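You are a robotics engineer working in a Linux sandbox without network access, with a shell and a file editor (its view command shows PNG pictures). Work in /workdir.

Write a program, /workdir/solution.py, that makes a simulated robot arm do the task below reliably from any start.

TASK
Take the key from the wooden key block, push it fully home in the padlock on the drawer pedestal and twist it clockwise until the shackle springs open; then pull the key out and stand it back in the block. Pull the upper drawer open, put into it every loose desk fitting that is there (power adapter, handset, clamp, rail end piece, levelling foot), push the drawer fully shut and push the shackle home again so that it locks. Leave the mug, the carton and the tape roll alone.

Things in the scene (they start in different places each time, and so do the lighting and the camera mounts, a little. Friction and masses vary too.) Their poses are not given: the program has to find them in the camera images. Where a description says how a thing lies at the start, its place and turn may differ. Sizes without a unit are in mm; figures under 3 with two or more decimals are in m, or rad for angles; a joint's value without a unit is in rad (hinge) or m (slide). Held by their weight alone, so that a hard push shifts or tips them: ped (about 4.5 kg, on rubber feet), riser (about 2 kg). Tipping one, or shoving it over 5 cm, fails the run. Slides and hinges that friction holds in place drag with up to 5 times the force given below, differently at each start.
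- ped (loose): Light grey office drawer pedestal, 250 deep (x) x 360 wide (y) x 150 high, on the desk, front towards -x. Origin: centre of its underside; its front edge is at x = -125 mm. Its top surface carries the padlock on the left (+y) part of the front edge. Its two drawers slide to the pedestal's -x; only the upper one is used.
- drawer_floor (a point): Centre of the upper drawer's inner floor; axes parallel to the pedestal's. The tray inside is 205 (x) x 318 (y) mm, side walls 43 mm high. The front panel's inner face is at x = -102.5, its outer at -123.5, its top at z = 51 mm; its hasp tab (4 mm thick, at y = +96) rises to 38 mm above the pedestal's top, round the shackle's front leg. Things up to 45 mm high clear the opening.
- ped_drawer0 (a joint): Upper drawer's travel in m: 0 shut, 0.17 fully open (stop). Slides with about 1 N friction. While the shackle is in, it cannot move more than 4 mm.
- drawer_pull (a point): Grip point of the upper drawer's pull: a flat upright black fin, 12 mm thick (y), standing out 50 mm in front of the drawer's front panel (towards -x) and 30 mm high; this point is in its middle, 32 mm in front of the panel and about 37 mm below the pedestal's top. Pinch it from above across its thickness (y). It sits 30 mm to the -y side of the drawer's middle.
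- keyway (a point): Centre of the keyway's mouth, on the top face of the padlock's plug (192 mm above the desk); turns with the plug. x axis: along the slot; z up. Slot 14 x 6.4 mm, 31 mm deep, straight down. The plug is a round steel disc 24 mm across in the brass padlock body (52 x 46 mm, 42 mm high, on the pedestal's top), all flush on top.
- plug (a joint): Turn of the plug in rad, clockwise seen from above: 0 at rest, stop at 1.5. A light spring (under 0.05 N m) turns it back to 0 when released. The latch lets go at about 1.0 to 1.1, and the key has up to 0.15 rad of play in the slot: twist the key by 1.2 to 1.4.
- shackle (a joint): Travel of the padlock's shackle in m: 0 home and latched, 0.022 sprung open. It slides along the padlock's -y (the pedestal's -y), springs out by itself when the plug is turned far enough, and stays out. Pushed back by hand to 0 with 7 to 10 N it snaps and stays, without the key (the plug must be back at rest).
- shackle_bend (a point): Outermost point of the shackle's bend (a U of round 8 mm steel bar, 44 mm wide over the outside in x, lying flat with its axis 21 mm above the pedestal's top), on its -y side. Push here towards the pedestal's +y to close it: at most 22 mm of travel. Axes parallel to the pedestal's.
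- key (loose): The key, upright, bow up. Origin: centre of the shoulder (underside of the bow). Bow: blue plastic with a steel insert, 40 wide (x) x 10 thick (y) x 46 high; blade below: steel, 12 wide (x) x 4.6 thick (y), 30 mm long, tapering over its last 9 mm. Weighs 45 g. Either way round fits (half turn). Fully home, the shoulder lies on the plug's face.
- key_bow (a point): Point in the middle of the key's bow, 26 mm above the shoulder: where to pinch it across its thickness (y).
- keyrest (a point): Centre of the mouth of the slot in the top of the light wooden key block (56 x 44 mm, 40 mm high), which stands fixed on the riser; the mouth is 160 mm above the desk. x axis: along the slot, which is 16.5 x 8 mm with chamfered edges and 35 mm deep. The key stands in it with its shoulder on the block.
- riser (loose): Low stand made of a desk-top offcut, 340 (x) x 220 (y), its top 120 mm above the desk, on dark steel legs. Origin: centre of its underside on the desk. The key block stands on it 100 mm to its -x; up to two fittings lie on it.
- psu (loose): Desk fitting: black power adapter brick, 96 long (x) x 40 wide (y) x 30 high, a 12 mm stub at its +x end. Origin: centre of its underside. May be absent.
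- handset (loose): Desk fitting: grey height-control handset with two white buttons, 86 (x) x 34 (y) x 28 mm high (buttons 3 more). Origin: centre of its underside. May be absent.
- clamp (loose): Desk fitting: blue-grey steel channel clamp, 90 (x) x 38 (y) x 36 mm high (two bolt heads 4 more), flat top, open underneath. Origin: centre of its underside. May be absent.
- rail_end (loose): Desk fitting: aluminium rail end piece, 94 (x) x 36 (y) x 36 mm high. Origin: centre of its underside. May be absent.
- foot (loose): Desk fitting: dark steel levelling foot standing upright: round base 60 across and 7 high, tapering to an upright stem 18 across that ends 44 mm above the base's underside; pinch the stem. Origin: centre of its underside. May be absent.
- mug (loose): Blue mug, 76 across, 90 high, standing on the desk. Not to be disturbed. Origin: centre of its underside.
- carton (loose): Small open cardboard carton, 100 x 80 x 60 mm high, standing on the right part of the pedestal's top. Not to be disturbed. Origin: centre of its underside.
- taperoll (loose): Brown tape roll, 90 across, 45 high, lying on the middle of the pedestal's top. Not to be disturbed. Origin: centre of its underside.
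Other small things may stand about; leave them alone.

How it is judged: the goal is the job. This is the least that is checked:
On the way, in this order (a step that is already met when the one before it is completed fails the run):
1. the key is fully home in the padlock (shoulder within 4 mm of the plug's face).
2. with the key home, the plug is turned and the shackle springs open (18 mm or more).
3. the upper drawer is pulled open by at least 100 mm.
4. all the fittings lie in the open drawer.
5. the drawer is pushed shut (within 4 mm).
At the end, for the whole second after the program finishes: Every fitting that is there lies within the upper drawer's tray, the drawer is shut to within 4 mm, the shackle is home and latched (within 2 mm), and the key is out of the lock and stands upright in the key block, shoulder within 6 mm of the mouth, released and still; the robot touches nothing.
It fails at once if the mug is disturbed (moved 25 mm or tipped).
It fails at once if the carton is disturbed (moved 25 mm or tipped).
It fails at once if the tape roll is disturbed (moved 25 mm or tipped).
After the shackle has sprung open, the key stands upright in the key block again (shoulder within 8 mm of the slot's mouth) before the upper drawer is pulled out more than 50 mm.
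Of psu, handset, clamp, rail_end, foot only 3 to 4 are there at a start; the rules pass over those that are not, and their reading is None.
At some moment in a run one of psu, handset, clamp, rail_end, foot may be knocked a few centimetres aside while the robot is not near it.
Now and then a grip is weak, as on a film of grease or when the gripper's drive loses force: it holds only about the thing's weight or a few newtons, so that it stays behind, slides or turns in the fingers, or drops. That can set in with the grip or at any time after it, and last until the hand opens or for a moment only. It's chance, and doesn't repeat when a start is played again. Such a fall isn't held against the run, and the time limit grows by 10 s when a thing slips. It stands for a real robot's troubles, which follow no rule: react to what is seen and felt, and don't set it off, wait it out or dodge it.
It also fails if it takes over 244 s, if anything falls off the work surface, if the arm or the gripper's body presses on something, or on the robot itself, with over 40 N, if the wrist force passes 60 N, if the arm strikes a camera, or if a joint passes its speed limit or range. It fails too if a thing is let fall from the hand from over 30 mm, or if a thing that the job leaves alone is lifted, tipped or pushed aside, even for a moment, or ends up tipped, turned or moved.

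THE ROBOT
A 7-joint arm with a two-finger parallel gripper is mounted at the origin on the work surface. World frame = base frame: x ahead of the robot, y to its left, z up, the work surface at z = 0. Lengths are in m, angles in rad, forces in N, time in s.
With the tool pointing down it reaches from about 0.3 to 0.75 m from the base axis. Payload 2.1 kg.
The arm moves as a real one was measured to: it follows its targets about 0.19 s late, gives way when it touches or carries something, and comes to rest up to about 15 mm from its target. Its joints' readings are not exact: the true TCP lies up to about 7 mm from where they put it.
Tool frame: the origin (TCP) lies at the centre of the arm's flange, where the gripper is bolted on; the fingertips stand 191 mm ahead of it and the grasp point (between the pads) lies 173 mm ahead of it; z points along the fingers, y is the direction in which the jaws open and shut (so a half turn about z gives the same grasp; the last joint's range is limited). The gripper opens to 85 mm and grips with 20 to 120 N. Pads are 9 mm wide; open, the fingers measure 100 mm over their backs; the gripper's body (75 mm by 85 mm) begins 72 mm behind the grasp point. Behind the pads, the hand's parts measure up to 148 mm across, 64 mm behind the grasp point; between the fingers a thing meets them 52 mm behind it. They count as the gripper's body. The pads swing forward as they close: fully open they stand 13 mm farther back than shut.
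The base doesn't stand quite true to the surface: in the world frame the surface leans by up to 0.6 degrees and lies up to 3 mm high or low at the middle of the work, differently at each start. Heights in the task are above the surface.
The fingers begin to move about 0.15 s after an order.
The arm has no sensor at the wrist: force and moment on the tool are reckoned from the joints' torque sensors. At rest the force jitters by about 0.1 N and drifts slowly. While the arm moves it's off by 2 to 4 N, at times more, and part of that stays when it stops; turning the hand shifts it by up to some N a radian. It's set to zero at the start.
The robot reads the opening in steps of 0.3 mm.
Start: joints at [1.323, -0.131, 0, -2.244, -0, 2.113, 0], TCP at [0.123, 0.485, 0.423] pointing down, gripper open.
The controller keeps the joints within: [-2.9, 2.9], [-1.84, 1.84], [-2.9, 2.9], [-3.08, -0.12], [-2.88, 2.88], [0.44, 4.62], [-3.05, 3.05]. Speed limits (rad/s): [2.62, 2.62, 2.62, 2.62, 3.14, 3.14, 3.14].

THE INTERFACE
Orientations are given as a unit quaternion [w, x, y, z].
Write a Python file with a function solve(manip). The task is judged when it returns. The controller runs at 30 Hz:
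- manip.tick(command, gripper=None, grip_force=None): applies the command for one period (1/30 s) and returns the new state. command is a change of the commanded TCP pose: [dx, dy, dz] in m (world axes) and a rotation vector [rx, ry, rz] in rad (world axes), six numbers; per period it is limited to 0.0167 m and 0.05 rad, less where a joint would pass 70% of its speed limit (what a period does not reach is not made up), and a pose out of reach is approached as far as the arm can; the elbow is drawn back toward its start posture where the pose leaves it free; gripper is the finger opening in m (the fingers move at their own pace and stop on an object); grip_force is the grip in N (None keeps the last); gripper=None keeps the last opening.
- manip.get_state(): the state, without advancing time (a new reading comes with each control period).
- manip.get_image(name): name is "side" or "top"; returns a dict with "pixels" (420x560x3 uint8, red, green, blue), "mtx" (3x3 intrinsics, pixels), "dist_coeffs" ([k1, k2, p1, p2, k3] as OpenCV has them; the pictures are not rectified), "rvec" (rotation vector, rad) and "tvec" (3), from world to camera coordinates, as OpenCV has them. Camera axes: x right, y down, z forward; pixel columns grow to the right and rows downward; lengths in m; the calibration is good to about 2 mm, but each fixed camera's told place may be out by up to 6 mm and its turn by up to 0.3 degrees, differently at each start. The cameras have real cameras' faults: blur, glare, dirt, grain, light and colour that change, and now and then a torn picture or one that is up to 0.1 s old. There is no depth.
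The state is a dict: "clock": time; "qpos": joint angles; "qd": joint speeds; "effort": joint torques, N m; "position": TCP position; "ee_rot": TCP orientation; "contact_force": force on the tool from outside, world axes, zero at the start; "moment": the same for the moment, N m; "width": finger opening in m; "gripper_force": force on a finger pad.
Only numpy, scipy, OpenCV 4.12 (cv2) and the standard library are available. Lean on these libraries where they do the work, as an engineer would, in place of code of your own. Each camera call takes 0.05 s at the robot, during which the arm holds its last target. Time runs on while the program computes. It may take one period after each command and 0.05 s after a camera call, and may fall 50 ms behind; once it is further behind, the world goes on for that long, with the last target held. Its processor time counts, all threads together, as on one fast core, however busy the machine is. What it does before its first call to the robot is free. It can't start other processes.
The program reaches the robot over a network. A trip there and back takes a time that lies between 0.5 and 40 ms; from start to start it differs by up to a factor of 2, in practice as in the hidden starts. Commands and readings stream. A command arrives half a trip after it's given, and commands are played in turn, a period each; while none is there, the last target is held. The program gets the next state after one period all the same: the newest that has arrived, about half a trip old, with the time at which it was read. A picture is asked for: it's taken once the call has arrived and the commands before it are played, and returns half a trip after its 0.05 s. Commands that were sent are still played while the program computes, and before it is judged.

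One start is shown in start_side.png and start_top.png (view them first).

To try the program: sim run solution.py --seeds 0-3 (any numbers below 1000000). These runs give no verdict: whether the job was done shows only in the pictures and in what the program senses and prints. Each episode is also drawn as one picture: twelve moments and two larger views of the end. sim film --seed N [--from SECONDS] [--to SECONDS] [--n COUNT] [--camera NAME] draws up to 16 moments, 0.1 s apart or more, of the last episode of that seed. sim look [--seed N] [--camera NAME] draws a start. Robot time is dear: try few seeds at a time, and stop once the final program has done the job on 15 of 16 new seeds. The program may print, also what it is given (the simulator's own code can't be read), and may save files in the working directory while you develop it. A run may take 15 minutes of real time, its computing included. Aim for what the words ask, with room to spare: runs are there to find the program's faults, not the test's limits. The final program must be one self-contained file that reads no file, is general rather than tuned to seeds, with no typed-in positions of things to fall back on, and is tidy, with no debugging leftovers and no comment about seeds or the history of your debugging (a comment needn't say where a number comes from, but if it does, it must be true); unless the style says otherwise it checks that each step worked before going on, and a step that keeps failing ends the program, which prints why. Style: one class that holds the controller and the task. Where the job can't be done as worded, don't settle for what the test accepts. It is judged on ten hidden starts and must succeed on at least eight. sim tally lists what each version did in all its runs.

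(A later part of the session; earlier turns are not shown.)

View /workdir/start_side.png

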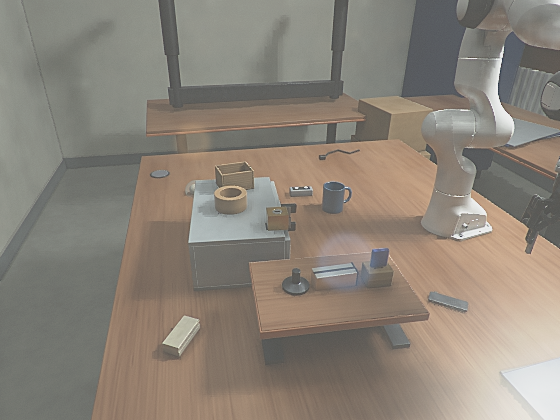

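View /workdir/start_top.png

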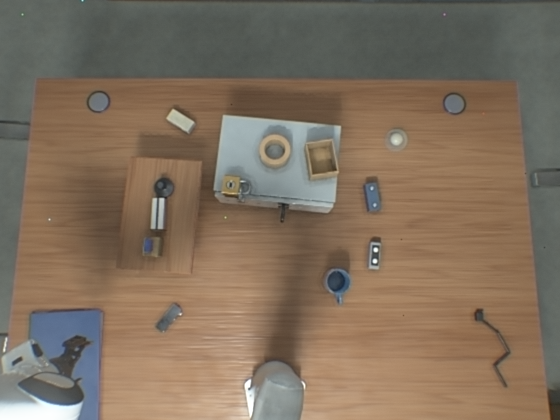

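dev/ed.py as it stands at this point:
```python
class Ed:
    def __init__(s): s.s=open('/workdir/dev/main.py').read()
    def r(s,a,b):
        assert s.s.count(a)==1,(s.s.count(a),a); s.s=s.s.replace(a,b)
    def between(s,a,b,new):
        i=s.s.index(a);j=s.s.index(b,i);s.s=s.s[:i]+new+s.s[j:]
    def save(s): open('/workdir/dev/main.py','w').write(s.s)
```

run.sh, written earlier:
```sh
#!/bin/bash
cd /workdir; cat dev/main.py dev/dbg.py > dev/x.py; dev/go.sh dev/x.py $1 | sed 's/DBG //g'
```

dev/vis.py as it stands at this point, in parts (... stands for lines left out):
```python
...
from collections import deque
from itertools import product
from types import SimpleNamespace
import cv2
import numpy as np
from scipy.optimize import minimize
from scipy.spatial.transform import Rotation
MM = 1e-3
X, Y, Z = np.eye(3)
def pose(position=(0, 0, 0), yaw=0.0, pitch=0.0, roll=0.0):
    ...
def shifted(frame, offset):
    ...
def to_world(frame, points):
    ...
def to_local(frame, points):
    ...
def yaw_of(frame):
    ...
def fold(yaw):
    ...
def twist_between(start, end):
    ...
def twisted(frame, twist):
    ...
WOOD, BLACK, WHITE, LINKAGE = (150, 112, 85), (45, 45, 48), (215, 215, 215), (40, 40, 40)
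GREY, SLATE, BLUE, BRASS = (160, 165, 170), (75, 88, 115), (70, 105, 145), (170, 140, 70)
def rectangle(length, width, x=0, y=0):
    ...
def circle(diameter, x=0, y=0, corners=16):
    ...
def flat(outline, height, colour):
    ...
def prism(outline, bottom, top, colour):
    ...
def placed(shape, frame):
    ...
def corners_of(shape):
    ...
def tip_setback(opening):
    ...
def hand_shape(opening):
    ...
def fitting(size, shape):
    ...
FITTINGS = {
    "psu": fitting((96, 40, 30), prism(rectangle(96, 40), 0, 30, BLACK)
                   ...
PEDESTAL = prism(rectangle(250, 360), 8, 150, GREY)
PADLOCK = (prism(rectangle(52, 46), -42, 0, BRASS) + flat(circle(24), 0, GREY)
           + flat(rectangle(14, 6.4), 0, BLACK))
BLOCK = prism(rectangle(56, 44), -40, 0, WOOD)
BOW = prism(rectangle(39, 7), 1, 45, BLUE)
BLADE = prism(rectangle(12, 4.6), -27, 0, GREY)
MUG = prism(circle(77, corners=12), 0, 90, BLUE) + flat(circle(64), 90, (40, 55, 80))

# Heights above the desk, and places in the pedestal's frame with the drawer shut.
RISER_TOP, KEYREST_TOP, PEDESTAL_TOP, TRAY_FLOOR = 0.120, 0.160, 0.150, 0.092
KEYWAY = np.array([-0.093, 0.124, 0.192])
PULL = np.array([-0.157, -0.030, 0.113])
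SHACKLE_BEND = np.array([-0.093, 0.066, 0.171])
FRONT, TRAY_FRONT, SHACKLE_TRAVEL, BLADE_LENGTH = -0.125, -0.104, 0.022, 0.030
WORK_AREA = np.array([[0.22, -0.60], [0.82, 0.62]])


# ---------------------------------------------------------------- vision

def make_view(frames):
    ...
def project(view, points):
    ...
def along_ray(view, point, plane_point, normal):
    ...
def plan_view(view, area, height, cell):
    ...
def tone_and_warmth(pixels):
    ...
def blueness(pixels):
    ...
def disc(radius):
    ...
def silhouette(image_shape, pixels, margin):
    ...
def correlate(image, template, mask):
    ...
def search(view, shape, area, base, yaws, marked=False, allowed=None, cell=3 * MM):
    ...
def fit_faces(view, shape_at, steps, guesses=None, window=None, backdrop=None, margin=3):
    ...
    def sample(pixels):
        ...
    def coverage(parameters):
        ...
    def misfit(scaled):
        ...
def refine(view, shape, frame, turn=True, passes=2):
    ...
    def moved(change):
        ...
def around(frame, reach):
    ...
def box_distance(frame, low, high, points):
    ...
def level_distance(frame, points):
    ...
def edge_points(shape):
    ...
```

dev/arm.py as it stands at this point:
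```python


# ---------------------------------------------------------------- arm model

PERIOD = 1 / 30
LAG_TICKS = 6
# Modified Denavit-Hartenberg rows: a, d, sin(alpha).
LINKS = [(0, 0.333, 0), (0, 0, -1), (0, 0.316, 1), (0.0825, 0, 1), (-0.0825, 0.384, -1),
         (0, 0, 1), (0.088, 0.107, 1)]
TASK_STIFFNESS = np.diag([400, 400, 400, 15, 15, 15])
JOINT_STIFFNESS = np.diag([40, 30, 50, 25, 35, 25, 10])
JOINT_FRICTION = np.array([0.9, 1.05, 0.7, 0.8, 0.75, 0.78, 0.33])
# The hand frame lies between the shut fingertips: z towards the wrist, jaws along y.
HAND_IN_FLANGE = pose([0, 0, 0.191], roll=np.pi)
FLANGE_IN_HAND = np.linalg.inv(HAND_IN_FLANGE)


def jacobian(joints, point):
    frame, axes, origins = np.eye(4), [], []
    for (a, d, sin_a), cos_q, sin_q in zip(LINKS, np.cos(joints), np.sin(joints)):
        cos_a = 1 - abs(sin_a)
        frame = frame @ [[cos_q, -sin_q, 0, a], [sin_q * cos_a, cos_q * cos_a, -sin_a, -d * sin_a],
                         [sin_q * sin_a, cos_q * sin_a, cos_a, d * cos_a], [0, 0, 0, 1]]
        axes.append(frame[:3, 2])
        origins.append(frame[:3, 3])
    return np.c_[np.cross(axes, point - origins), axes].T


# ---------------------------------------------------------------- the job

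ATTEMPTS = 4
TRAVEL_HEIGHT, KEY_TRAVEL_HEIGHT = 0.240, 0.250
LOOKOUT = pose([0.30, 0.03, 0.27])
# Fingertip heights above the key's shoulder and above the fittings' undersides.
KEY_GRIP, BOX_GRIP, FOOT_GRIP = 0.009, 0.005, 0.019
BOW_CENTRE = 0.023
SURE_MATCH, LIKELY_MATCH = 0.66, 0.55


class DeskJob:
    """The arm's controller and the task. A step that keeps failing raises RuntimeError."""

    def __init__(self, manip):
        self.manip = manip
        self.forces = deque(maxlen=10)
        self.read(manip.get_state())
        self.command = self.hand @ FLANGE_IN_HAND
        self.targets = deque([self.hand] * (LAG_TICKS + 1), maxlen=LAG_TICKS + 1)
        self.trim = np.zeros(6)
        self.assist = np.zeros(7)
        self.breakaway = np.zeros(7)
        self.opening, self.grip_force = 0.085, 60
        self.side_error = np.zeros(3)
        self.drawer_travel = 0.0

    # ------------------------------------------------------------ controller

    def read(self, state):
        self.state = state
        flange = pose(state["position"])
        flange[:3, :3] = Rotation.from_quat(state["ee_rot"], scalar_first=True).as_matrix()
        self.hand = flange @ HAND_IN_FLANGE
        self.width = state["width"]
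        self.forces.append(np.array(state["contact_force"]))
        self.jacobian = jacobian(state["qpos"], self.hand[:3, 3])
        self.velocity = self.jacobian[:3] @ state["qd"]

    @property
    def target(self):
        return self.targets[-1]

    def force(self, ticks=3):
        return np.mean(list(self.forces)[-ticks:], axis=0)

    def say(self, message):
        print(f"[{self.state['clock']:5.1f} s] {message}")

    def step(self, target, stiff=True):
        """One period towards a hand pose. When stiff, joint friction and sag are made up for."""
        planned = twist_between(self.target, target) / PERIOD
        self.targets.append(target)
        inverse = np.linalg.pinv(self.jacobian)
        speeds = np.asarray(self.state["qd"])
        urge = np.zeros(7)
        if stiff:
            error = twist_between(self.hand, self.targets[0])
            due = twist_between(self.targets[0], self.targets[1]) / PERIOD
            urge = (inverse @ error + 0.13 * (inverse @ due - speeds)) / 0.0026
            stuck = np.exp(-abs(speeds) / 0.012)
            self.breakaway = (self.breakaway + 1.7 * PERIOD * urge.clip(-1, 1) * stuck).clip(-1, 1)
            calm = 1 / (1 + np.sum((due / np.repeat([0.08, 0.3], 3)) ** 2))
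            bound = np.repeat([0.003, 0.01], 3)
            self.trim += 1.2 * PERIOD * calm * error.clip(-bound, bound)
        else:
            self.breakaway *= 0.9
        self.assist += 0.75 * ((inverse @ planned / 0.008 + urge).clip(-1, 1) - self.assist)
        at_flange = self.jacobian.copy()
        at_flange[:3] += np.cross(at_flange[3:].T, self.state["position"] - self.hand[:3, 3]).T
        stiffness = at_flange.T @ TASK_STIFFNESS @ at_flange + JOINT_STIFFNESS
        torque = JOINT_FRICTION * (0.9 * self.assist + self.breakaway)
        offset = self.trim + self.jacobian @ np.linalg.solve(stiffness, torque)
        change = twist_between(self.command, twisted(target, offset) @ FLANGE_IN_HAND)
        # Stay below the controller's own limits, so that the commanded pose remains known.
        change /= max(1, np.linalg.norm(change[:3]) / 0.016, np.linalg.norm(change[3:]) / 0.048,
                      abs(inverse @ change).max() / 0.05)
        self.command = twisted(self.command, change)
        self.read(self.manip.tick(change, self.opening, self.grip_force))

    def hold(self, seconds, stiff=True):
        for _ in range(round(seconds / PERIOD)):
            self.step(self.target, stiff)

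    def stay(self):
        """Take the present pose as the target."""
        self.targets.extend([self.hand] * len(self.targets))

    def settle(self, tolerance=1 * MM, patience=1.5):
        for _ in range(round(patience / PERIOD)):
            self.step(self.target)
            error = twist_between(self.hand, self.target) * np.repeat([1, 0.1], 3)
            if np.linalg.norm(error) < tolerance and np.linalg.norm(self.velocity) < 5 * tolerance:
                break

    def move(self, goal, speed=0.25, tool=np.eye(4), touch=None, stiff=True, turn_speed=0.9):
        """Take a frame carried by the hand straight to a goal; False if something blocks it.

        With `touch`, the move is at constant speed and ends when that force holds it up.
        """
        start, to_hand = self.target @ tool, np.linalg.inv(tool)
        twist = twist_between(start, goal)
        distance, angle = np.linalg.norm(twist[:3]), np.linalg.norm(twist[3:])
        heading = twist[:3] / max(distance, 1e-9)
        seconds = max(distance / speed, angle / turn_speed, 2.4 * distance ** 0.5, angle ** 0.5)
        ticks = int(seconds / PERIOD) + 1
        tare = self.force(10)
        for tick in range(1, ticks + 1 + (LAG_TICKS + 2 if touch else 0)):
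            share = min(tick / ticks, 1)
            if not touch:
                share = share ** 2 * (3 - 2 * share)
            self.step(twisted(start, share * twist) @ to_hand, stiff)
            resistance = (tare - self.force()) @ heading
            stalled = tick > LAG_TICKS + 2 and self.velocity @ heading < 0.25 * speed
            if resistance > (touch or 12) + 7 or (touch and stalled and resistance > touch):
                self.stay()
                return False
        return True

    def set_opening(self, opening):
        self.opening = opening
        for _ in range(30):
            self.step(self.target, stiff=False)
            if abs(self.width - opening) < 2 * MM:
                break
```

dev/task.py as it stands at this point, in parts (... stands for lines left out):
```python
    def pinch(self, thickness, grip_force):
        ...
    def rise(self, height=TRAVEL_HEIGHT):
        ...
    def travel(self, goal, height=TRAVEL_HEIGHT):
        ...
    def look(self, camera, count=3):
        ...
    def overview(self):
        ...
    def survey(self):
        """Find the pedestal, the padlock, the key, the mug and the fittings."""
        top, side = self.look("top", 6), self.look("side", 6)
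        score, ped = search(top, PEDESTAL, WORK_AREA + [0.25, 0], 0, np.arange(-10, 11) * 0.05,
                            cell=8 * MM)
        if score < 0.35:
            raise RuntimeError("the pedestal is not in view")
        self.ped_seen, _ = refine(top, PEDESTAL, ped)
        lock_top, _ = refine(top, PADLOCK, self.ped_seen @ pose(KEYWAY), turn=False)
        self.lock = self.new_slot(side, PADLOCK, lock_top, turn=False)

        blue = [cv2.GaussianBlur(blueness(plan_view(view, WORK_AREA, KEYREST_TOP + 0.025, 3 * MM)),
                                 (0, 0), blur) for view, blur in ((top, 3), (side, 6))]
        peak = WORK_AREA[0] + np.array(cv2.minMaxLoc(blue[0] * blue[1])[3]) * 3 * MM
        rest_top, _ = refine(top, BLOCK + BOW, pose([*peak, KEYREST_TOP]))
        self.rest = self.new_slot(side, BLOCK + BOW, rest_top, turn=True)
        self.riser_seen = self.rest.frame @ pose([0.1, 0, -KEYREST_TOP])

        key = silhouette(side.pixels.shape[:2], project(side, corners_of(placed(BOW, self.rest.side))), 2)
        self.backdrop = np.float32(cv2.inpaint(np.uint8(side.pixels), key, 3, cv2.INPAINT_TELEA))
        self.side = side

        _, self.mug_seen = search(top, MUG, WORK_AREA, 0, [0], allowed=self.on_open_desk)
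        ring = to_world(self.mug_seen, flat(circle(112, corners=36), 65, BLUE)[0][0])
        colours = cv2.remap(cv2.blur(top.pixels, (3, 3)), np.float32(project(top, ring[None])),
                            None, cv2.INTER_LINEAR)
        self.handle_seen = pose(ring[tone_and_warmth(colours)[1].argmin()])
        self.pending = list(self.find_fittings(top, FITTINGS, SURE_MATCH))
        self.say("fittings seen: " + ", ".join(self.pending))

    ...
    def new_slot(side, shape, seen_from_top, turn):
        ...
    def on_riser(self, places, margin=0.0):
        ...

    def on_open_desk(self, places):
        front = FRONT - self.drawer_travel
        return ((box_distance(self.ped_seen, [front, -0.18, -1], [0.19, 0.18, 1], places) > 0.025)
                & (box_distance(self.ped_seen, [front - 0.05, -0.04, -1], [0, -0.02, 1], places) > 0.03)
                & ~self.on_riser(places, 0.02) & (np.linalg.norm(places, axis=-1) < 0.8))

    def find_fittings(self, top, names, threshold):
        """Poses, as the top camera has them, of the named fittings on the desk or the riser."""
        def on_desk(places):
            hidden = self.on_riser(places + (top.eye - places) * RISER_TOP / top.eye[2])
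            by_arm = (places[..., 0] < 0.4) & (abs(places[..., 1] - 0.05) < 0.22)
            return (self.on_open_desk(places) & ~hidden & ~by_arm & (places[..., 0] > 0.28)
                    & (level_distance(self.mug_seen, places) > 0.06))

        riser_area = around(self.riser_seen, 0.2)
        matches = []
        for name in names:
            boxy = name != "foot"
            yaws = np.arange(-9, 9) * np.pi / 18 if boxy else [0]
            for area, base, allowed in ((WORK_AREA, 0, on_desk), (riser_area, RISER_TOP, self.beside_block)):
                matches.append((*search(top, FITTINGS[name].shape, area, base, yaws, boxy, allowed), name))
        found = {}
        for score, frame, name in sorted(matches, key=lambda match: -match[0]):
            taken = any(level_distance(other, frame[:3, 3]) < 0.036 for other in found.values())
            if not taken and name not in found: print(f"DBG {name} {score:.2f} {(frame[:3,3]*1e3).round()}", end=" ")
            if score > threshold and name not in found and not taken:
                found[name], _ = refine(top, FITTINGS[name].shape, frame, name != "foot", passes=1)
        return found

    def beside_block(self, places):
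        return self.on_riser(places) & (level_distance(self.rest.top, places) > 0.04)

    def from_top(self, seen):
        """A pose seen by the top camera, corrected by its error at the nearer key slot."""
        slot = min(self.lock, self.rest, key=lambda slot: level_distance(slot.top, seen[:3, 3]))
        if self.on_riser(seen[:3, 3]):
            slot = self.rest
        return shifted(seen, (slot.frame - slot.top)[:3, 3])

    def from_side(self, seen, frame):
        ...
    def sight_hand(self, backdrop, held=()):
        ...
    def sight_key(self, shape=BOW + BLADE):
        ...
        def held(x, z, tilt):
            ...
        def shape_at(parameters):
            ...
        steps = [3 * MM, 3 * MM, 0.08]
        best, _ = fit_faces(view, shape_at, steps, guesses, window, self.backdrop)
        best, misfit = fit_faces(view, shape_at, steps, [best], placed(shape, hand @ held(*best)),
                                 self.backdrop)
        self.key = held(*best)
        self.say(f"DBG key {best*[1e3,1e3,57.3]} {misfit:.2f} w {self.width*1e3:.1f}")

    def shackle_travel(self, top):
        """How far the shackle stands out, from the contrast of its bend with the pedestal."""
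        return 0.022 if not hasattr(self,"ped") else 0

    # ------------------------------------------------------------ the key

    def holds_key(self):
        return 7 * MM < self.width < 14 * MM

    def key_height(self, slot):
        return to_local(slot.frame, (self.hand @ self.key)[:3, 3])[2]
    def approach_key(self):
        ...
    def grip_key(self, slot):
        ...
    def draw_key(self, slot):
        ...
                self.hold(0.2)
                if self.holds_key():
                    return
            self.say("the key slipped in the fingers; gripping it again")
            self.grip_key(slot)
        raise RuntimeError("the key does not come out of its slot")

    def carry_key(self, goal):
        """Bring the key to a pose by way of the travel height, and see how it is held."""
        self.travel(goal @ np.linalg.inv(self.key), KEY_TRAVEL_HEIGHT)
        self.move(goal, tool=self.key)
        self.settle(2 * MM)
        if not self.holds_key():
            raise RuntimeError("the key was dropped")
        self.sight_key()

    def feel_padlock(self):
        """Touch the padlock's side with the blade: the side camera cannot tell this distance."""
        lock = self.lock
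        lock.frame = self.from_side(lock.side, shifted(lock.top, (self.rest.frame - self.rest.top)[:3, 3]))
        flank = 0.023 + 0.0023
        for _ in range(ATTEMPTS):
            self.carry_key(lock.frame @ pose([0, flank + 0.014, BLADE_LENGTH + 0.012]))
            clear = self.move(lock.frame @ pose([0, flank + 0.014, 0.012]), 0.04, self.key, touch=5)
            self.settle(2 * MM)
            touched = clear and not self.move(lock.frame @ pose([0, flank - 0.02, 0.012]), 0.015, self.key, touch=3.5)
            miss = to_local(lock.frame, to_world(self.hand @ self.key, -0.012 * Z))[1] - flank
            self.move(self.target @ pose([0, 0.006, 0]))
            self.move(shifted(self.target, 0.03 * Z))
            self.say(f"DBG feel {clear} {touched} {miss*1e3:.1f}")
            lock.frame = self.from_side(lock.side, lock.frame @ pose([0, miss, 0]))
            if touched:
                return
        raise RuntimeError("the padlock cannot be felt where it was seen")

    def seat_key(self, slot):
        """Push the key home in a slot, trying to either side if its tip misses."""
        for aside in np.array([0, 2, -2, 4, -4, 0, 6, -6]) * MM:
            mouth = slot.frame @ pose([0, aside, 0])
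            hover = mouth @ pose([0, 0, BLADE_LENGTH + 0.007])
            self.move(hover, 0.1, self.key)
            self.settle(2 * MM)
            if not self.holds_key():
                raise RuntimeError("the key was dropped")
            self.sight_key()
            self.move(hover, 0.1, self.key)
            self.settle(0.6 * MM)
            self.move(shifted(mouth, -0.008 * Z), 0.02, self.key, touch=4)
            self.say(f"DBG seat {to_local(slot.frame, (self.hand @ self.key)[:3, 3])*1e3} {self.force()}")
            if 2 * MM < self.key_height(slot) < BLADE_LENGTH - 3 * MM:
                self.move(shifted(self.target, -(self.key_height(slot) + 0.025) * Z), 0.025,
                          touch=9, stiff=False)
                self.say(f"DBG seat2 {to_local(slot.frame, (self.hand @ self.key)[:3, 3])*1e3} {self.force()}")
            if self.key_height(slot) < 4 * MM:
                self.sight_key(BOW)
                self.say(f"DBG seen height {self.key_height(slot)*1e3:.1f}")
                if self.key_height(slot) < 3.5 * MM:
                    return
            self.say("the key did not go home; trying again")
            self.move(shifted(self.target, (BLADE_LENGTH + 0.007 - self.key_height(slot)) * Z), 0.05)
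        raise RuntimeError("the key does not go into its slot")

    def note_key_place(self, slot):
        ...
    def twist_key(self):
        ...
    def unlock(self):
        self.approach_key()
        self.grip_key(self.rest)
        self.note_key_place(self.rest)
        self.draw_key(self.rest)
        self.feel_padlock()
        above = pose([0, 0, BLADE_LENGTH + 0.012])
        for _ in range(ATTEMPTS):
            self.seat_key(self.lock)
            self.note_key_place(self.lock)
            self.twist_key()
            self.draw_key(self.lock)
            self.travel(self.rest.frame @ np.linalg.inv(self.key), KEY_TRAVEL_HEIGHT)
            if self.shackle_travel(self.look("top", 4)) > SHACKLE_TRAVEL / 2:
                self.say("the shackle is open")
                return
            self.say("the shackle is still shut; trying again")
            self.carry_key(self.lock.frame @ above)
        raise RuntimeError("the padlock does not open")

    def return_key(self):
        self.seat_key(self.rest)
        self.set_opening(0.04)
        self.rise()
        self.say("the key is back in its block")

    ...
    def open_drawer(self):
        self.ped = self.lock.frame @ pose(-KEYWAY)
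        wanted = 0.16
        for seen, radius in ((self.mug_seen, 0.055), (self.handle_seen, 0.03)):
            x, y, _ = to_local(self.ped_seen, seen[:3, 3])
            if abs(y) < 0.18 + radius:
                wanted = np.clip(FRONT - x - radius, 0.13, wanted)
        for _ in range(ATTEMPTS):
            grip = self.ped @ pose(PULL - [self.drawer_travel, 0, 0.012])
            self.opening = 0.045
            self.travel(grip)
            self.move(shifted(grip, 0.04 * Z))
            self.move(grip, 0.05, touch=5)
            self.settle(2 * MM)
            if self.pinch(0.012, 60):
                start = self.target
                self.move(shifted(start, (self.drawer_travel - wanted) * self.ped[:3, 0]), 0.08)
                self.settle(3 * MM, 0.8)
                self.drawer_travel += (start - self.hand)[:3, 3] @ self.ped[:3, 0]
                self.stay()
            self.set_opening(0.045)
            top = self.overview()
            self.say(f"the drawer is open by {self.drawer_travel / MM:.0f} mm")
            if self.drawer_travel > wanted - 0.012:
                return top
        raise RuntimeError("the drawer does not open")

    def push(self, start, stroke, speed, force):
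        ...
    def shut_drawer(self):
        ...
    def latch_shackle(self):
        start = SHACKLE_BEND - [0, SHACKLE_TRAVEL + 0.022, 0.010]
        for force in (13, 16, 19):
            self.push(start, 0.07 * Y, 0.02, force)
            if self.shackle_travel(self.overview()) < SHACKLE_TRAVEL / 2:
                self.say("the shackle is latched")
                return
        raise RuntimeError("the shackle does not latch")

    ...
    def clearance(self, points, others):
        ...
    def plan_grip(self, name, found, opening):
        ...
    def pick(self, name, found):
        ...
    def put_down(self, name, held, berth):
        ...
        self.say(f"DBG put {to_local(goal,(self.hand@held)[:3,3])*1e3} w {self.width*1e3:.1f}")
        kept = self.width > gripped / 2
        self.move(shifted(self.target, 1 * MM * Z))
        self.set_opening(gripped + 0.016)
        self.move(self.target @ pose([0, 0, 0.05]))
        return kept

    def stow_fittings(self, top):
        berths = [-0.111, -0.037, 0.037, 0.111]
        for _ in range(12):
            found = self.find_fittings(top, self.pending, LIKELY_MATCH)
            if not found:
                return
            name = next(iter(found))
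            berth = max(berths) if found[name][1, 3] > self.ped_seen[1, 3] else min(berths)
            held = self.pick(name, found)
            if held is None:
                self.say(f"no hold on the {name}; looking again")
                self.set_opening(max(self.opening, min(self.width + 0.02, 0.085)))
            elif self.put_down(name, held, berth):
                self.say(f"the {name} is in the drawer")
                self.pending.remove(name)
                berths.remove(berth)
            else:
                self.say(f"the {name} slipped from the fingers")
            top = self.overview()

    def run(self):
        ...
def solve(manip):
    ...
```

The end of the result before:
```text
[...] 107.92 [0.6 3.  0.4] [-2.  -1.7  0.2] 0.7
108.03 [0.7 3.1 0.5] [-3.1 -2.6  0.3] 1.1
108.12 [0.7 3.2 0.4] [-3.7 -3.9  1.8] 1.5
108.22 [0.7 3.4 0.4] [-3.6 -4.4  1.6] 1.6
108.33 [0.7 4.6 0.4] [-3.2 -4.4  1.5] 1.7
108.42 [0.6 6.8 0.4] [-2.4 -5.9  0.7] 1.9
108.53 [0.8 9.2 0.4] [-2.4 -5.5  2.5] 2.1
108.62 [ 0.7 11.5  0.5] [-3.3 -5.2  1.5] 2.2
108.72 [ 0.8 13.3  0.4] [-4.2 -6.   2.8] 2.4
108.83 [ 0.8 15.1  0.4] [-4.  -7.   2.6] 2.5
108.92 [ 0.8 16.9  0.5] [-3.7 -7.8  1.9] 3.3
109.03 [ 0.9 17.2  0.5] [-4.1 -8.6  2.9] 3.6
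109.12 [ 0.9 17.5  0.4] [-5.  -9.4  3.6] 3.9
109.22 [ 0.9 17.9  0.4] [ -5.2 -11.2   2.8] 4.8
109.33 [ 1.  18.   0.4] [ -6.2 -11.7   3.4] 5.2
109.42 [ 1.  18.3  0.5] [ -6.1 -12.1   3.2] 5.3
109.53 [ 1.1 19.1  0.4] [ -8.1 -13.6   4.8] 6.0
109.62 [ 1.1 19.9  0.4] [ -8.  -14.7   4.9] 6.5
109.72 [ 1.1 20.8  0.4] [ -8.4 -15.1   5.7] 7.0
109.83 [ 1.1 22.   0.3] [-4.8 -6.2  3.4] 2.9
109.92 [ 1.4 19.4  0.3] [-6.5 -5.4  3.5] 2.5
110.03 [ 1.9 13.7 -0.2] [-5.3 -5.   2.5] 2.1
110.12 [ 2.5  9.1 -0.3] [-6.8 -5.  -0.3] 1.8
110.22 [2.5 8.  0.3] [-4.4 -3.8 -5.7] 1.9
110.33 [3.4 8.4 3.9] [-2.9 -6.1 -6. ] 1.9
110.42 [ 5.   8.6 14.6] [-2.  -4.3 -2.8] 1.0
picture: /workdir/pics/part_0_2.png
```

```bash
cd /workdir/dev; python3 - <<'E'
from ed import *; e=Ed()
e.r("0.150, 0.092","0.150, 0.087")
e.r("[-0.093, 0.066, 0.171]","[-0.093, 0.069, 0.171]")
e.between("            calm = 1 /","        else:\n            self.breakaway","")
e.between("    def settle(","    def move(",'''    def settle(self, tolerance=1 * MM, patience=1.5):
        """Wait in free space until the target is reached, trimming away the arm's sag."""
        bound = np.repeat([0.003, 0.01], 3)
        for tick in range(round(patience / PERIOD)):
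            self.step(self.target)
            error = twist_between(self.hand, self.target)
            if tick >= LAG_TICKS:
                self.trim += 1.5 * PERIOD * error.clip(-bound, bound)
            miss = np.linalg.norm(error * np.repeat([1, 0.1], 3))
            if miss < tolerance and np.linalg.norm(self.velocity) < 5 * tolerance:
                break

''')
e.r("When stiff, joint friction and sag are made up for.","When stiff, stuck joints are urged on.")
e.between("    def find_fittings(","    def from_top",'''    def in_tray(self, places):
        low, high = [TRAY_FRONT - self.drawer_travel, -0.159, -1], [TRAY_FRONT + 0.03, 0.159, 1]
        return box_distance(self.ped_seen, low, high, places) < -0.008

    def find_fittings(self, top, names, threshold):
        """Poses of the named fittings as the top camera has them, best match first."""
        def on_desk(places):
            hidden = self.on_riser(places + (top.eye - places) * RISER_TOP / top.eye[2])
            by_arm = level_distance(LOOKOUT, places) < 0.15
            return (self.on_open_desk(places) & ~hidden & ~by_arm
                    & (level_distance(self.mug_seen, places) > 0.06))

        def beside_block(places):
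            return self.on_riser(places) & (level_distance(self.rest.top, places) > 0.04)

        def vacant(places):
            return np.all([level_distance(frame, places) > 0.036 for frame in found.values()], 0)

        def match(name, area, base, allowed):
            boxy = name != "foot"
            return search(top, FITTINGS[name].shape, area, base,
                          np.arange(-9, 9) * np.pi / 18 if boxy else [0], boxy,
                          lambda places: allowed(places) & vacant(places))

        surfaces = [(WORK_AREA, 0, on_desk), (around(self.riser_seen, 0.2), RISER_TOP, beside_block)]
        if self.drawer_travel:
            surfaces.append((around(self.ped_seen @ pose(-0.18 * X), 0.2), TRAY_FLOOR, self.in_tray))
        found = {}
        matches = [(*match(name, *surface), name, surface) for name in names for surface in surfaces]
        while matches:
            matches.sort(key=lambda entry: entry[0])
            score, frame, name, surface = matches.pop()
            if name in found:
                continue
            if score < threshold:
                print(f"DBG ({name} {score:.2f} {(frame[:3,3]*1e3).round()})", end=" ")
                break
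            if vacant(frame[:3, 3]):
                print(f"DBG {name} {score:.2f} {(frame[:3,3]*1e3).round()}", end=" ")
                found[name], _ = refine(top, FITTINGS[name].shape, frame, name != "foot", passes=1)
            else:
                matches.append((*match(name, *surface), name, surface))
        return found

''')
e.r('''        self.pending = list(self.find_fittings(top, FITTINGS, SURE_MATCH))
        self.say("fittings seen: " + ", ".join(self.pending))''','''        self.present = list(self.find_fittings(top, FITTINGS, SURE_MATCH))
        self.say("fittings seen: " + ", ".join(self.present))''')
e.r("        self.side = side\n","        self.top, self.side = top, side\n")
e.between("    def shackle_travel","    # ------------------------------------------------------------ the key",'''    def shackle_is_open(self, top):
        """Whether the bend, as it looked at the start, is found again at the end of its travel."""
        across, along = np.mgrid[-18:19:2, -6:17:2] * MM
        bend = SHACKLE_BEND + np.dstack([across, along, 0 * along])

        def detail(view, travel):
            pixels = np.float32(project(view, to_world(self.ped_seen, bend - travel * Y)))
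            tone = tone_and_warmth(cv2.remap(view.pixels, pixels, None, cv2.INTER_LINEAR))[0]
            tone -= cv2.GaussianBlur(tone, (0, 0), 3)
            return (tone - tone.mean(1, keepdims=True)).ravel()

        shut, sprung = (np.corrcoef(detail(self.top, 0), detail(top, travel))[0, 1]
                        for travel in (0, SHACKLE_TRAVEL))
        print(f"DBG shackle {shut:.2f} {sprung:.2f}", end=" ")
        return sprung > shut

    def see_drawer_travel(self, top):
        """How far the drawer stands out: its front is a grey bar with wood to either side."""
        travels = np.arange(0.015, 0.18, MM)
        x, y = np.meshgrid(np.arange(FRONT + 0.031, FRONT - 0.2, -MM), np.arange(-0.15, 0.15, 0.004))
        pixels = project(top, to_world(self.ped_seen, np.dstack([x, y, 0 * x + 0.135])))
        warmth = np.median(tone_and_warmth(
            cv2.remap(top.pixels, np.float32(pixels), None, cv2.INTER_LINEAR))[1], axis=0)

        def band(start, end):
            spots = FRONT - travels[:, None] + np.linspace(start, end, 10)
            return np.interp(-spots, -x[0], warmth).mean(1)

        contrast = np.minimum(band(-0.016, -0.006), band(0.025, 0.035)) - band(0, 0.021)
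        print(f"DBG drawer {contrast.max():.2f} {travels[contrast.argmax()]*1e3:.0f} felt {self.drawer_travel*1e3:.0f}", end=" ")
        return travels[contrast.argmax()] if contrast.max() > 0.04 else 0.0

''')
e.r('''            raise RuntimeError("the key was dropped")
        self.sight_key()

''','''            raise RuntimeError("the key was dropped")
        before = self.key
        self.sight_key()
        # A change too small for a slip is the difference in the camera's error between places.
        change = to_world(self.key, BOW_CENTRE * Z) - to_world(before, BOW_CENTRE * Z)
        if np.linalg.norm(change) < 5 * MM:
            self.side_error += self.hand[:3, :3] @ change
            self.key = shifted(self.key, -change)
        slot.frame = self.from_side(slot.side, slot.frame)

''')
e.r('''    def carry_key(self, goal):
        """Bring the key to a pose by way of the travel height, and see how it is held."""
''','''    def carry_key(self, slot, aside=0.0):
        """Bring the key above a slot and see how it is held."""
        goal = slot.frame @ pose([0, aside, BLADE_LENGTH + 0.012])
''')
e.r("self.carry_key(lock.frame @ pose([0, flank + 0.014, BLADE_LENGTH + 0.012]))","self.carry_key(lock, flank + 0.014)")
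e.r("self.carry_key(self.lock.frame @ above)","self.carry_key(self.lock)")
e.r("        above = pose([0, 0, BLADE_LENGTH + 0.012])\n","")
e.r('''self.shackle_travel(self.look("top", 4)) > SHACKLE_TRAVEL / 2''','''self.shackle_is_open(self.look("top", 4))''')
e.r("self.shackle_travel(self.overview()) < SHACKLE_TRAVEL / 2","not self.shackle_is_open(self.overview())")
e.r("        self.seat_key(self.rest)\n","        self.carry_key(self.rest)\n        self.seat_key(self.rest)\n        self.note_key_place(self.rest)\n")
e.r("7 * MM < self.width < 14 * MM","6 * MM < self.width < 14 * MM")
e.r("                self.settle(3 * MM, 0.8)\n","                self.hold(0.4)\n")
e.r('''            self.say(f"the drawer is open by''','''            self.drawer_travel = self.see_drawer_travel(top)
            self.say(f"the drawer is open by''')
e.r("> wanted - 0.012","> max(wanted - 0.02, 0.122)")
e.r("(13, 16, 19)","(18, 21, 24)");e.r("0.07 * Y, 0.02","0.095 * Y, 0.02")
e.r("pose([0.30, 0.03, 0.27])","pose([0.29, 0.04, 0.27], -0.3)")
e.between("    def stow_fittings","    def run(",'''    def choose_berth(self, seen, stowed):
        """A free place across the tray, as near as may be to the side the fitting comes from."""
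        berths = np.linspace(-0.111, 0.111, 75)
        if to_local(self.ped_seen, seen[:3, 3])[1] > 0:
            berths = berths[::-1]
        room = np.full(len(berths), 0.048)
        for name, frame in stowed.items():
            taken = to_local(self.ped_seen, to_world(frame, corners_of(FITTINGS[name].shape)))[:, 1]
            room = np.minimum(room, np.maximum(taken.min() - berths, berths - taken.max()))
        return berths[room.argmax()]

    def stow_fittings(self, top):
        for _ in range(12):
            found = self.find_fittings(top, self.present, LIKELY_MATCH)
            stowed = {name: seen for name, seen in found.items() if self.in_tray(seen[:3, 3])}
            loose = [name for name in found if name not in stowed]
            if len(stowed) == len(self.present):
                self.say("all the fittings lie in the drawer")
                return
            if loose:
                name = loose[0]
                held = self.pick(name, found)
                if held is None:
                    self.say(f"no hold on the {name}; looking again")
                    self.set_opening(max(self.opening, min(self.width + 0.02, 0.085)))
                elif not self.put_down(name, held, self.choose_berth(found[name], stowed)):
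                    self.say(f"the {name} slipped from the fingers")
            else:
                raise RuntimeError("a fitting is lost")
            top = self.overview()
        raise RuntimeError("the fittings cannot all be put into the drawer")

''')
e.save()
E
time ./run.sh 0-3
```

```text
seed 0: stopped at 80.53 s: the program stopped with an error, or used up its computing time (80.53 s, 7.35 s of it while the program computed)
  peaks: {'wrist_N': 6.88, 'joint_speed': 0.41}
    Traceback (most recent call last):
      File "/workdir/dev/x.py", line 1095, in solve
        _pk.dump((np.array(_L),_V,_F),open(f'data/cap_{k}.pkl','wb'))
        ~~~~~~~~^^^^^^^^^^^^^^^^^^^^^^^^^^^^^^^^^^^^^^^^^^^^^^^^^^^^^
    OSError: [Errno 27] File too large
    rail_end 0.86 [475. 353. 120.] psu 0.81 [ 535. -330.    0.] handset 0.81 [ 433. -327.    0.] (clamp 0.50 [ 496. -324.    0.]) [  0.8 s] fittings seen: rail_end, psu, handset
    hand [1.1 4.2] 0.11 hand [ 1.2 -1.7] 0.14 [ 10.8 s] pinch 8.1 78
    [ 10.8 s] slot aside -0.2 vs top [-1.9 -0.2  8. ]
    [ 11.7 s] key [-1.2 -4.1 -1.1] 0.19 w 8.1
    [ 15.6 s] key [-5.7 -7.8  1.9] 0.11 w 8.1
    [ 18.9 s] feel True True 1.1
    [ 20.3 s] key [-5.4 -8.7  1.3] 0.09 w 8.1
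    [ 23.8 s] seat [1.1 0.5 1.3] [ 2.2 -6.1  4.4]
    [ 24.2 s] key [ -7.6 -10.7   0.3] 0.10 w 8.1
    [ 24.2 s] seen height -0.6
    [ 24.2 s] slot aside 0.5 vs top [-6.1  1.9  2.9]
    [ 29.0 s] key [-7.3 -8.3  3. ] 0.11 w 8.1
    shackle 0.95 -0.04 [ 31.7 s] the shackle is still shut; trying again
    [ 34.3 s] key [-6.  -8.9  1.5] 0.09 w 8.1
    [ 35.7 s] key [-7.2 -7.5  0.9] 0.11 w 8.1
    [ 39.2 s] seat [1.9 0.7 1.7] [ 2.3 -3.   3.6]
    [ 39.6 s] key [ -8.6 -10.7   1.8] 0.14 w 8.1
    [ 39.6 s] seen height -1.5
    [ 39.6 s] slot aside 0.7 vs top [-7.3  2.7  3.8]
    [ 44.4 s] key [-8.8 -7.6  2.1] 0.14 w 8.1
    shackle 0.95 -0.09 [ 47.1 s] the shackle is still shut; trying again
    [ 49.6 s] key [-7.5 -9.2 -0.3] 0.13 w 8.1
    [ 51.1 s] key [-8.8 -6.4 -0. ] 0.15 w 8.1
    [ 54.5 s] seat [1.5 0.1 0.7] [ 3.7 -3.8  2. ]
    [ 54.9 s] key [-10.5  -8.4   0.5] 0.17 w 8.1
    [ 54.9 s] seen height -1.3
    [ 54.9 s] slot aside -0.0 vs top [-8.6  2.8  5.3]
    [ 59.7 s] key [-9.9 -5.9  3.7] 0.15 w 8.1
    shackle 0.95 -0.06 [ 62.4 s] the shackle is still shut; trying again
    [ 64.9 s] key [-8.6 -7.1  1.1] 0.13 w 8.1
    [ 66.3 s] key [-10.   -4.8   0.5] 0.15 w 8.1
    [ 70.0 s] seat [0.6 0.  1. ] [ 3.3 -4.8  3.6]
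    [ 70.4 s] key [-10.4  -7.5   1.5] 0.15 w 8.1
    [ 70.4 s] seen height -1.5
    [ 70.4 s] slot aside 0.0 vs top [-10.    3.    6.5]
    [ 75.2 s] key [-11.1  -4.2  -0.2] 0.16 w 8.1
    shackle 0.93 -0.07 [ 78.0 s] the shackle is still shut; trying again
    [ 80.5 s] key [-10.5  -5.4  -0.4] 0.15 w 8.1
    Traceback (most recent call last):
      File "/workdir/dev/x.py", line 1092, in solve
        try: j.run()
             ~~~~~^^
      File "/workdir/dev/x.py", line 1060, in run
        self.unlock()
        ~~~~~~~~~~~^^
      File "/workdir/dev/x.py", line 870, in unlock
        raise RuntimeError("the padlock does not open")
    RuntimeError: the padlock does not open
    
seed 1: stopped at 93.16 s: the program stopped with an error, or used up its computing time (93.16 s, 7.76 s of it while the program computed)
  peaks: {'wrist_N': 20.16, 'joint_speed': 0.47}
    Traceback (most recent call last):
      File "/workdir/dev/x.py", line 1095, in solve
        _pk.dump((np.array(_L),_V,_F),open(f'data/cap_{k}.pkl','wb'))
        ~~~~~~~~^^^^^^^^^^^^^^^^^^^^^^^^^^^^^^^^^^^^^^^^^^^^^^^^^^^^^
    OSError: [Errno 27] File too large
    rail_end 0.73 [506. 371. 120.] handset 0.71 [ 496. -315.    0.] psu 0.69 [ 586. -297.    0.] foot 0.63 [590. 377. 120.] (clamp 0.54 [500. 365. 120.]) [  0.8 s] fittings seen: rail_end, handset, psu, foot
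    hand [1.3 3.9] 0.27 hand [1.4 1.1] 0.19 [ 10.6 s] pinch 7.8 79
    [ 10.6 s] slot aside -4.8 vs top [12.4 -3.1  4.9]
    [ 11.4 s] key [ -6.5 -10.    1.6] 0.17 w 7.8
    [ 15.4 s] key [-8.4 10.9 24.6] 0.27 w 7.8
    [ 20.5 s] feel True True 0.4
    [ 22.9 s] key [-8.6 11.4 24.7] 0.28 w 7.8
    [ 25.8 s] seat [-1.2 21.2 26.3] [-6.6 13.8  8. ]
    [ 27.1 s] seat2 [ 1.7 23.2 24.8] [-9.5  4.8 16.3]
    [ 27.1 s] the key did not go home; trying again
    [ 29.6 s] key [-13.6 -11.9   0. ] 0.23 w 7.8
    [ 32.8 s] seat [ 3.5 -5.9 30.1] [-5.7  0.5  3.5]
    [ 32.8 s] the key did not go home; trying again
    [ 35.1 s] key [-11.4 -14.6   0.5] 0.18 w 7.8
    [ 39.2 s] seat [ 0.  -2.7 -2.2] [-4.4  1.8  5. ]
    [ 39.6 s] key [-11.9 -13.3   1.6] 0.20 w 7.8
    [ 39.6 s] seen height -0.8
    [ 39.6 s] slot aside -2.7 vs top [ 4.9 -5.  -1.5]
    [ 44.4 s] key [-11.5 -12.6   0.9] 0.21 w 7.8
    shackle 0.99 -0.18 [ 47.1 s] the shackle is still shut; trying again
    [ 49.4 s] key [-11.4 -14.3   0.8] 0.17 w 7.8
    [ 50.5 s] key [-11.5 -12.1   0.9] 0.17 w 7.8
    [ 53.9 s] seat [ 0.2  0.1 -0. ] [-5.5 -0.2  4.4]
    [ 54.4 s] key [-12.  -11.3   1.8] 0.20 w 7.8
    [ 54.4 s] seen height 0.9
    [ 54.4 s] slot aside 0.1 vs top [ 4.7 -4.8  0.2]
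    [ 59.1 s] key [-12.1 -11.5   2.5] 0.22 w 7.8
    shackle 0.99 -0.18 [ 61.8 s] the shackle is still shut; trying again
    [ 64.1 s] key [-11.7 -13.1   0.5] 0.20 w 7.8
    [ 65.4 s] key [-11.9 -10.7   1. ] 0.18 w 7.8
    [ 68.5 s] seat [ 1.   0.2 -0.1] [-3.8  0.5  3.6]
    [ 68.9 s] key [-12.4  -9.7   2.8] 0.22 w 7.8
    [ 68.9 s] seen height 0.9
    [ 68.9 s] slot aside 0.2 vs top [ 4.3 -4.6  1.9]
    [ 73.7 s] key [-12.2  -9.9   1.9] 0.23 w 7.8
    shackle 0.99 -0.18 [ 76.4 s] the shackle is still shut; trying again
    [ 78.7 s] key [-12.2 -11.5   0.7] 0.18 w 7.8
    [ 79.9 s] key [-11.8  -9.1   1.5] 0.17 w 7.8
    [ 83.0 s] seat [ 0.2  0.  -0.1] [-4.8  1.3  3.8]
    [ 83.4 s] key [-12.4  -8.    0.5] 0.21 w 7.8
    [ 83.4 s] seen height 1.1
    [ 83.4 s] slot aside 0.0 vs top [ 4.2 -4.6  3.4]
    [ 88.2 s] key [-12.2  -8.6   3. ] 0.22 w 7.8
    shackle 0.99 -0.18 [ 90.8 s] the shackle is still shut; trying again
    [ 93.2 s] key [-11.9  -9.2   0.7] 0.18 w 7.8
    Traceback (most recent call last):
      File "/workdir/dev/x.py", line 1092, in solve
        try: j.run()
             ~~~~~^^
      File "/workdir/dev/x.py", line 1060, in run
        self.unlock()
        ~~~~~~~~~~~^^
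      File "/workdir/dev/x.py", line 870, in unlock
        raise RuntimeError("the padlock does not open")
    RuntimeError: the padlock does not open
    
seed 2: stopped at 78.61 s: the program stopped with an error, or used up its computing time (78.61 s, 7.52 s of it while the program computed)
  peaks: {'wrist_N': 8.17, 'joint_speed': 0.41}
    Traceback (most recent call last):
      File "/workdir/dev/x.py", line 1095, in solve
        _pk.dump((np.array(_L),_V,_F),open(f'data/cap_{k}.pkl','wb'))
        ~~~~~~~~^^^^^^^^^^^^^^^^^^^^^^^^^^^^^^^^^^^^^^^^^^^^^^^^^^^^^
    OSError: [Errno 27] File too large
    clamp 0.86 [ 388. -312.    0.] foot 0.86 [600. 345. 120.] handset 0.84 [ 616. -366.    0.] (rail_end 0.40 [600. 336. 120.]) [  0.9 s] fittings seen: clamp, foot, handset
    hand [ 4.7 -2.5] 0.12 hand [ 4.8 -7.1] 0.16 [ 10.4 s] pinch 8.1 78
    [ 10.4 s] slot aside -0.3 vs top [-2.7  0.1  2.2]
    [ 11.2 s] key [-0.2 -6.2  0. ] 0.10 w 8.1
    [ 15.2 s] key [-1.8 -8.  -0.2] 0.08 w 8.1
    [ 18.5 s] feel True True 1.2
    [ 19.8 s] key [-0.6 -5.2 -0. ] 0.11 w 8.1
    [ 22.5 s] seat [1.7 1.2 1.3] [-2.7 -3.   2.6]
    [ 22.9 s] key [-0.5 -6.1 -1.2] 0.10 w 8.1
    [ 22.9 s] seen height 0.5
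    [ 22.9 s] slot aside 1.2 vs top [-0.2  2.4  4.3]
    [ 27.7 s] key [-0.6 -5.9 -1.6] 0.15 w 8.1
    shackle 0.88 -0.07 [ 30.4 s] the shackle is still shut; trying again
    [ 32.8 s] key [-0.3 -6.  -0.3] 0.12 w 8.1
    [ 34.3 s] key [-0.8 -6.2 -0.8] 0.10 w 8.1
    [ 37.9 s] seat [ 0.5  0.1 -0.4] [-1.4 -2.3  3.7]
    [ 38.3 s] key [-1.1 -5.8 -1.1] 0.11 w 8.1
    [ 38.3 s] seen height 0.0
    [ 38.3 s] slot aside 0.1 vs top [-0.5  2.5  4.5]
    [ 43.1 s] key [-1.2 -5.2 -2. ] 0.14 w 8.1
    shackle 0.87 -0.08 [ 45.8 s] the shackle is still shut; trying again
    [ 48.1 s] key [-0.7 -5.1 -0.7] 0.11 w 8.1
    [ 49.7 s] key [-1.2 -5.5 -0.7] 0.10 w 8.1
    [ 52.8 s] seat [ 0.  -0.   0.4] [-2.7 -2.4  3.9]
    [ 53.2 s] key [-1.4 -6.3 -0.2] 0.12 w 8.1
    [ 53.2 s] seen height -0.4
    [ 53.2 s] slot aside -0.0 vs top [-0.9  2.5  4.3]
    [ 58.0 s] key [-1.2 -6.2 -1.9] 0.13 w 8.1
    shackle 0.86 -0.18 [ 60.6 s] the shackle is still shut; trying again
    [ 62.9 s] key [-1.1 -6.3 -1. ] 0.12 w 8.1
    [ 64.1 s] key [-1.3 -5.4 -0.1] 0.11 w 8.1
    [ 68.2 s] seat [1.1 0.1 0.3] [-1.9 -1.8  3. ]
    [ 68.6 s] key [-1.7 -6.4 -1. ] 0.10 w 8.1
    [ 68.6 s] seen height -0.6
    [ 68.6 s] slot aside 0.0 vs top [-1.   2.5  4.3]
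    [ 73.4 s] key [-1.4 -5.  -0.6] 0.11 w 8.1
    shackle 0.91 -0.07 [ 76.1 s] the shackle is still shut; trying again
    [ 78.6 s] key [-1.3 -5.1 -0.2] 0.11 w 8.1
    Traceback (most recent call last):
      File "/workdir/dev/x.py", line 1092, in solve
        try: j.run()
             ~~~~~^^
      File "/workdir/dev/x.py", line 1060, in run
        self.unlock()
        ~~~~~~~~~~~^^
      File "/workdir/dev/x.py", line 870, in unlock
        raise RuntimeError("the padlock does not open")
    RuntimeError: the padlock does not open
    
seed 3: stopped at 81.61 s: the program stopped with an error, or used up its computing time (81.61 s, 7.22 s of it while the program computed)
  peaks: {'wrist_N': 6.49, 'joint_speed': 0.42}
    Traceback (most recent call last):
      File "/workdir/dev/x.py", line 1095, in solve
        _pk.dump((np.array(_L),_V,_F),open(f'data/cap_{k}.pkl','wb'))
        ~~~~~~~~^^^^^^^^^^^^^^^^^^^^^^^^^^^^^^^^^^^^^^^^^^^^^^^^^^^^^
    OSError: [Errno 27] File too large
    clamp 0.80 [ 466. -348.    0.] foot 0.76 [563. 426. 120.] rail_end 0.75 [479. 423. 120.] psu 0.75 [ 571. -339.    0.] (handset 0.55 [539. 423. 120.]) [  0.9 s] fittings seen: clamp, foot, rail_end, psu
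    hand [-1.9  4.2] 0.1 hand [-0.7  0.6] 0.15 [ 10.1 s] pinch 8.1 78
    [ 10.1 s] slot aside 4.9 vs top [ 0.6  4.9 -4. ]
    [ 10.9 s] key [ 4.6 -6.1 -1. ] 0.09 w 8.1
    [ 15.3 s] key [ 0.8 -4.5  0.5] 0.10 w 8.1
    [ 18.7 s] feel True True 1.0
    [ 20.0 s] key [ 4.4 -7.8 -0.1] 0.08 w 8.1
    [ 23.8 s] seat [1.4 0.4 0.4] [-1.1 -1.4  2.9]
    [ 24.3 s] key [ 4.  -8.6 -0.6] 0.09 w 8.1
    [ 24.3 s] seen height -0.2
    [ 24.3 s] slot aside 0.5 vs top [ 5.4  6.5 -0.4]
    [ 29.1 s] key [ 4.  -7.2 -0.6] 0.07 w 8.1
    shackle 0.97 -0.56 [ 32.1 s] the shackle is still shut; trying again
    [ 34.8 s] key [ 4.7 -6.5  0.6] 0.08 w 8.1
    [ 36.3 s] key [ 3.8 -8.   1.4] 0.07 w 8.1
    [ 39.2 s] seat [1.4 0.4 1.3] [-0.1 -1.6  3.2]
    [ 39.6 s] key [ 3.3 -9.6 -0.6] 0.08 w 8.1
    [ 39.6 s] seen height -0.3
    [ 39.6 s] slot aside 0.4 vs top [ 4.7  6.9 -0.9]
    [ 44.4 s] key [ 3.2 -9.  -1.2] 0.08 w 8.1
    shackle 0.97 -0.55 [ 47.4 s] the shackle is still shut; trying again
    [ 50.1 s] key [ 3.6 -8.   0.6] 0.08 w 8.1
    [ 51.5 s] key [ 2.8 -9.1 -1. ] 0.07 w 8.1
    [ 55.6 s] seat [ 2.1 -0.   0.6] [-2.5 -2.3  2.7]
    [ 56.0 s] key [  2.3 -11.4  -0.7] 0.09 w 8.1
    [ 56.0 s] seen height -1.6
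    [ 56.0 s] slot aside -0.0 vs top [ 4.2  6.9 -1.9]
    [ 60.8 s] key [ 3.1 -9.  -0. ] 0.08 w 8.1
    shackle 0.97 -0.55 [ 63.9 s] the shackle is still shut; trying again
    [ 66.6 s] key [ 3.4 -8.5  0.2] 0.08 w 8.1
    [ 67.7 s] key [ 2.8 -8.9 -0.1] 0.07 w 8.1
    [ 70.7 s] seat [1.5 0.1 1.2] [-1.  -1.5  2.9]
    [ 71.1 s] key [  2.4 -11.5  -0.5] 0.10 w 8.1
    [ 71.1 s] seen height -1.4
    [ 71.1 s] slot aside 0.0 vs top [ 3.9  6.9 -2.4]
    [ 75.9 s] key [ 2.6 -9.2 -0.1] 0.08 w 8.1
    shackle 0.97 -0.57 [ 78.9 s] the shackle is still shut; trying again
    [ 81.6 s] key [ 2.8 -8.9  0.1] 0.08 w 8.1
    Traceback (most recent call last):
      File "/workdir/dev/x.py", line 1092, in solve
        try: j.run()
             ~~~~~^^
      File "/workdir/dev/x.py", line 1060, in run
        self.unlock()
        ~~~~~~~~~~~^^
      File "/workdir/dev/x.py", line 870, in unlock
        raise RuntimeError("the padlock does not open")
    RuntimeError: the padlock does not open
    
4 run

real	2m52.495s
user	0m0.032s
sys	0m0.057s
```

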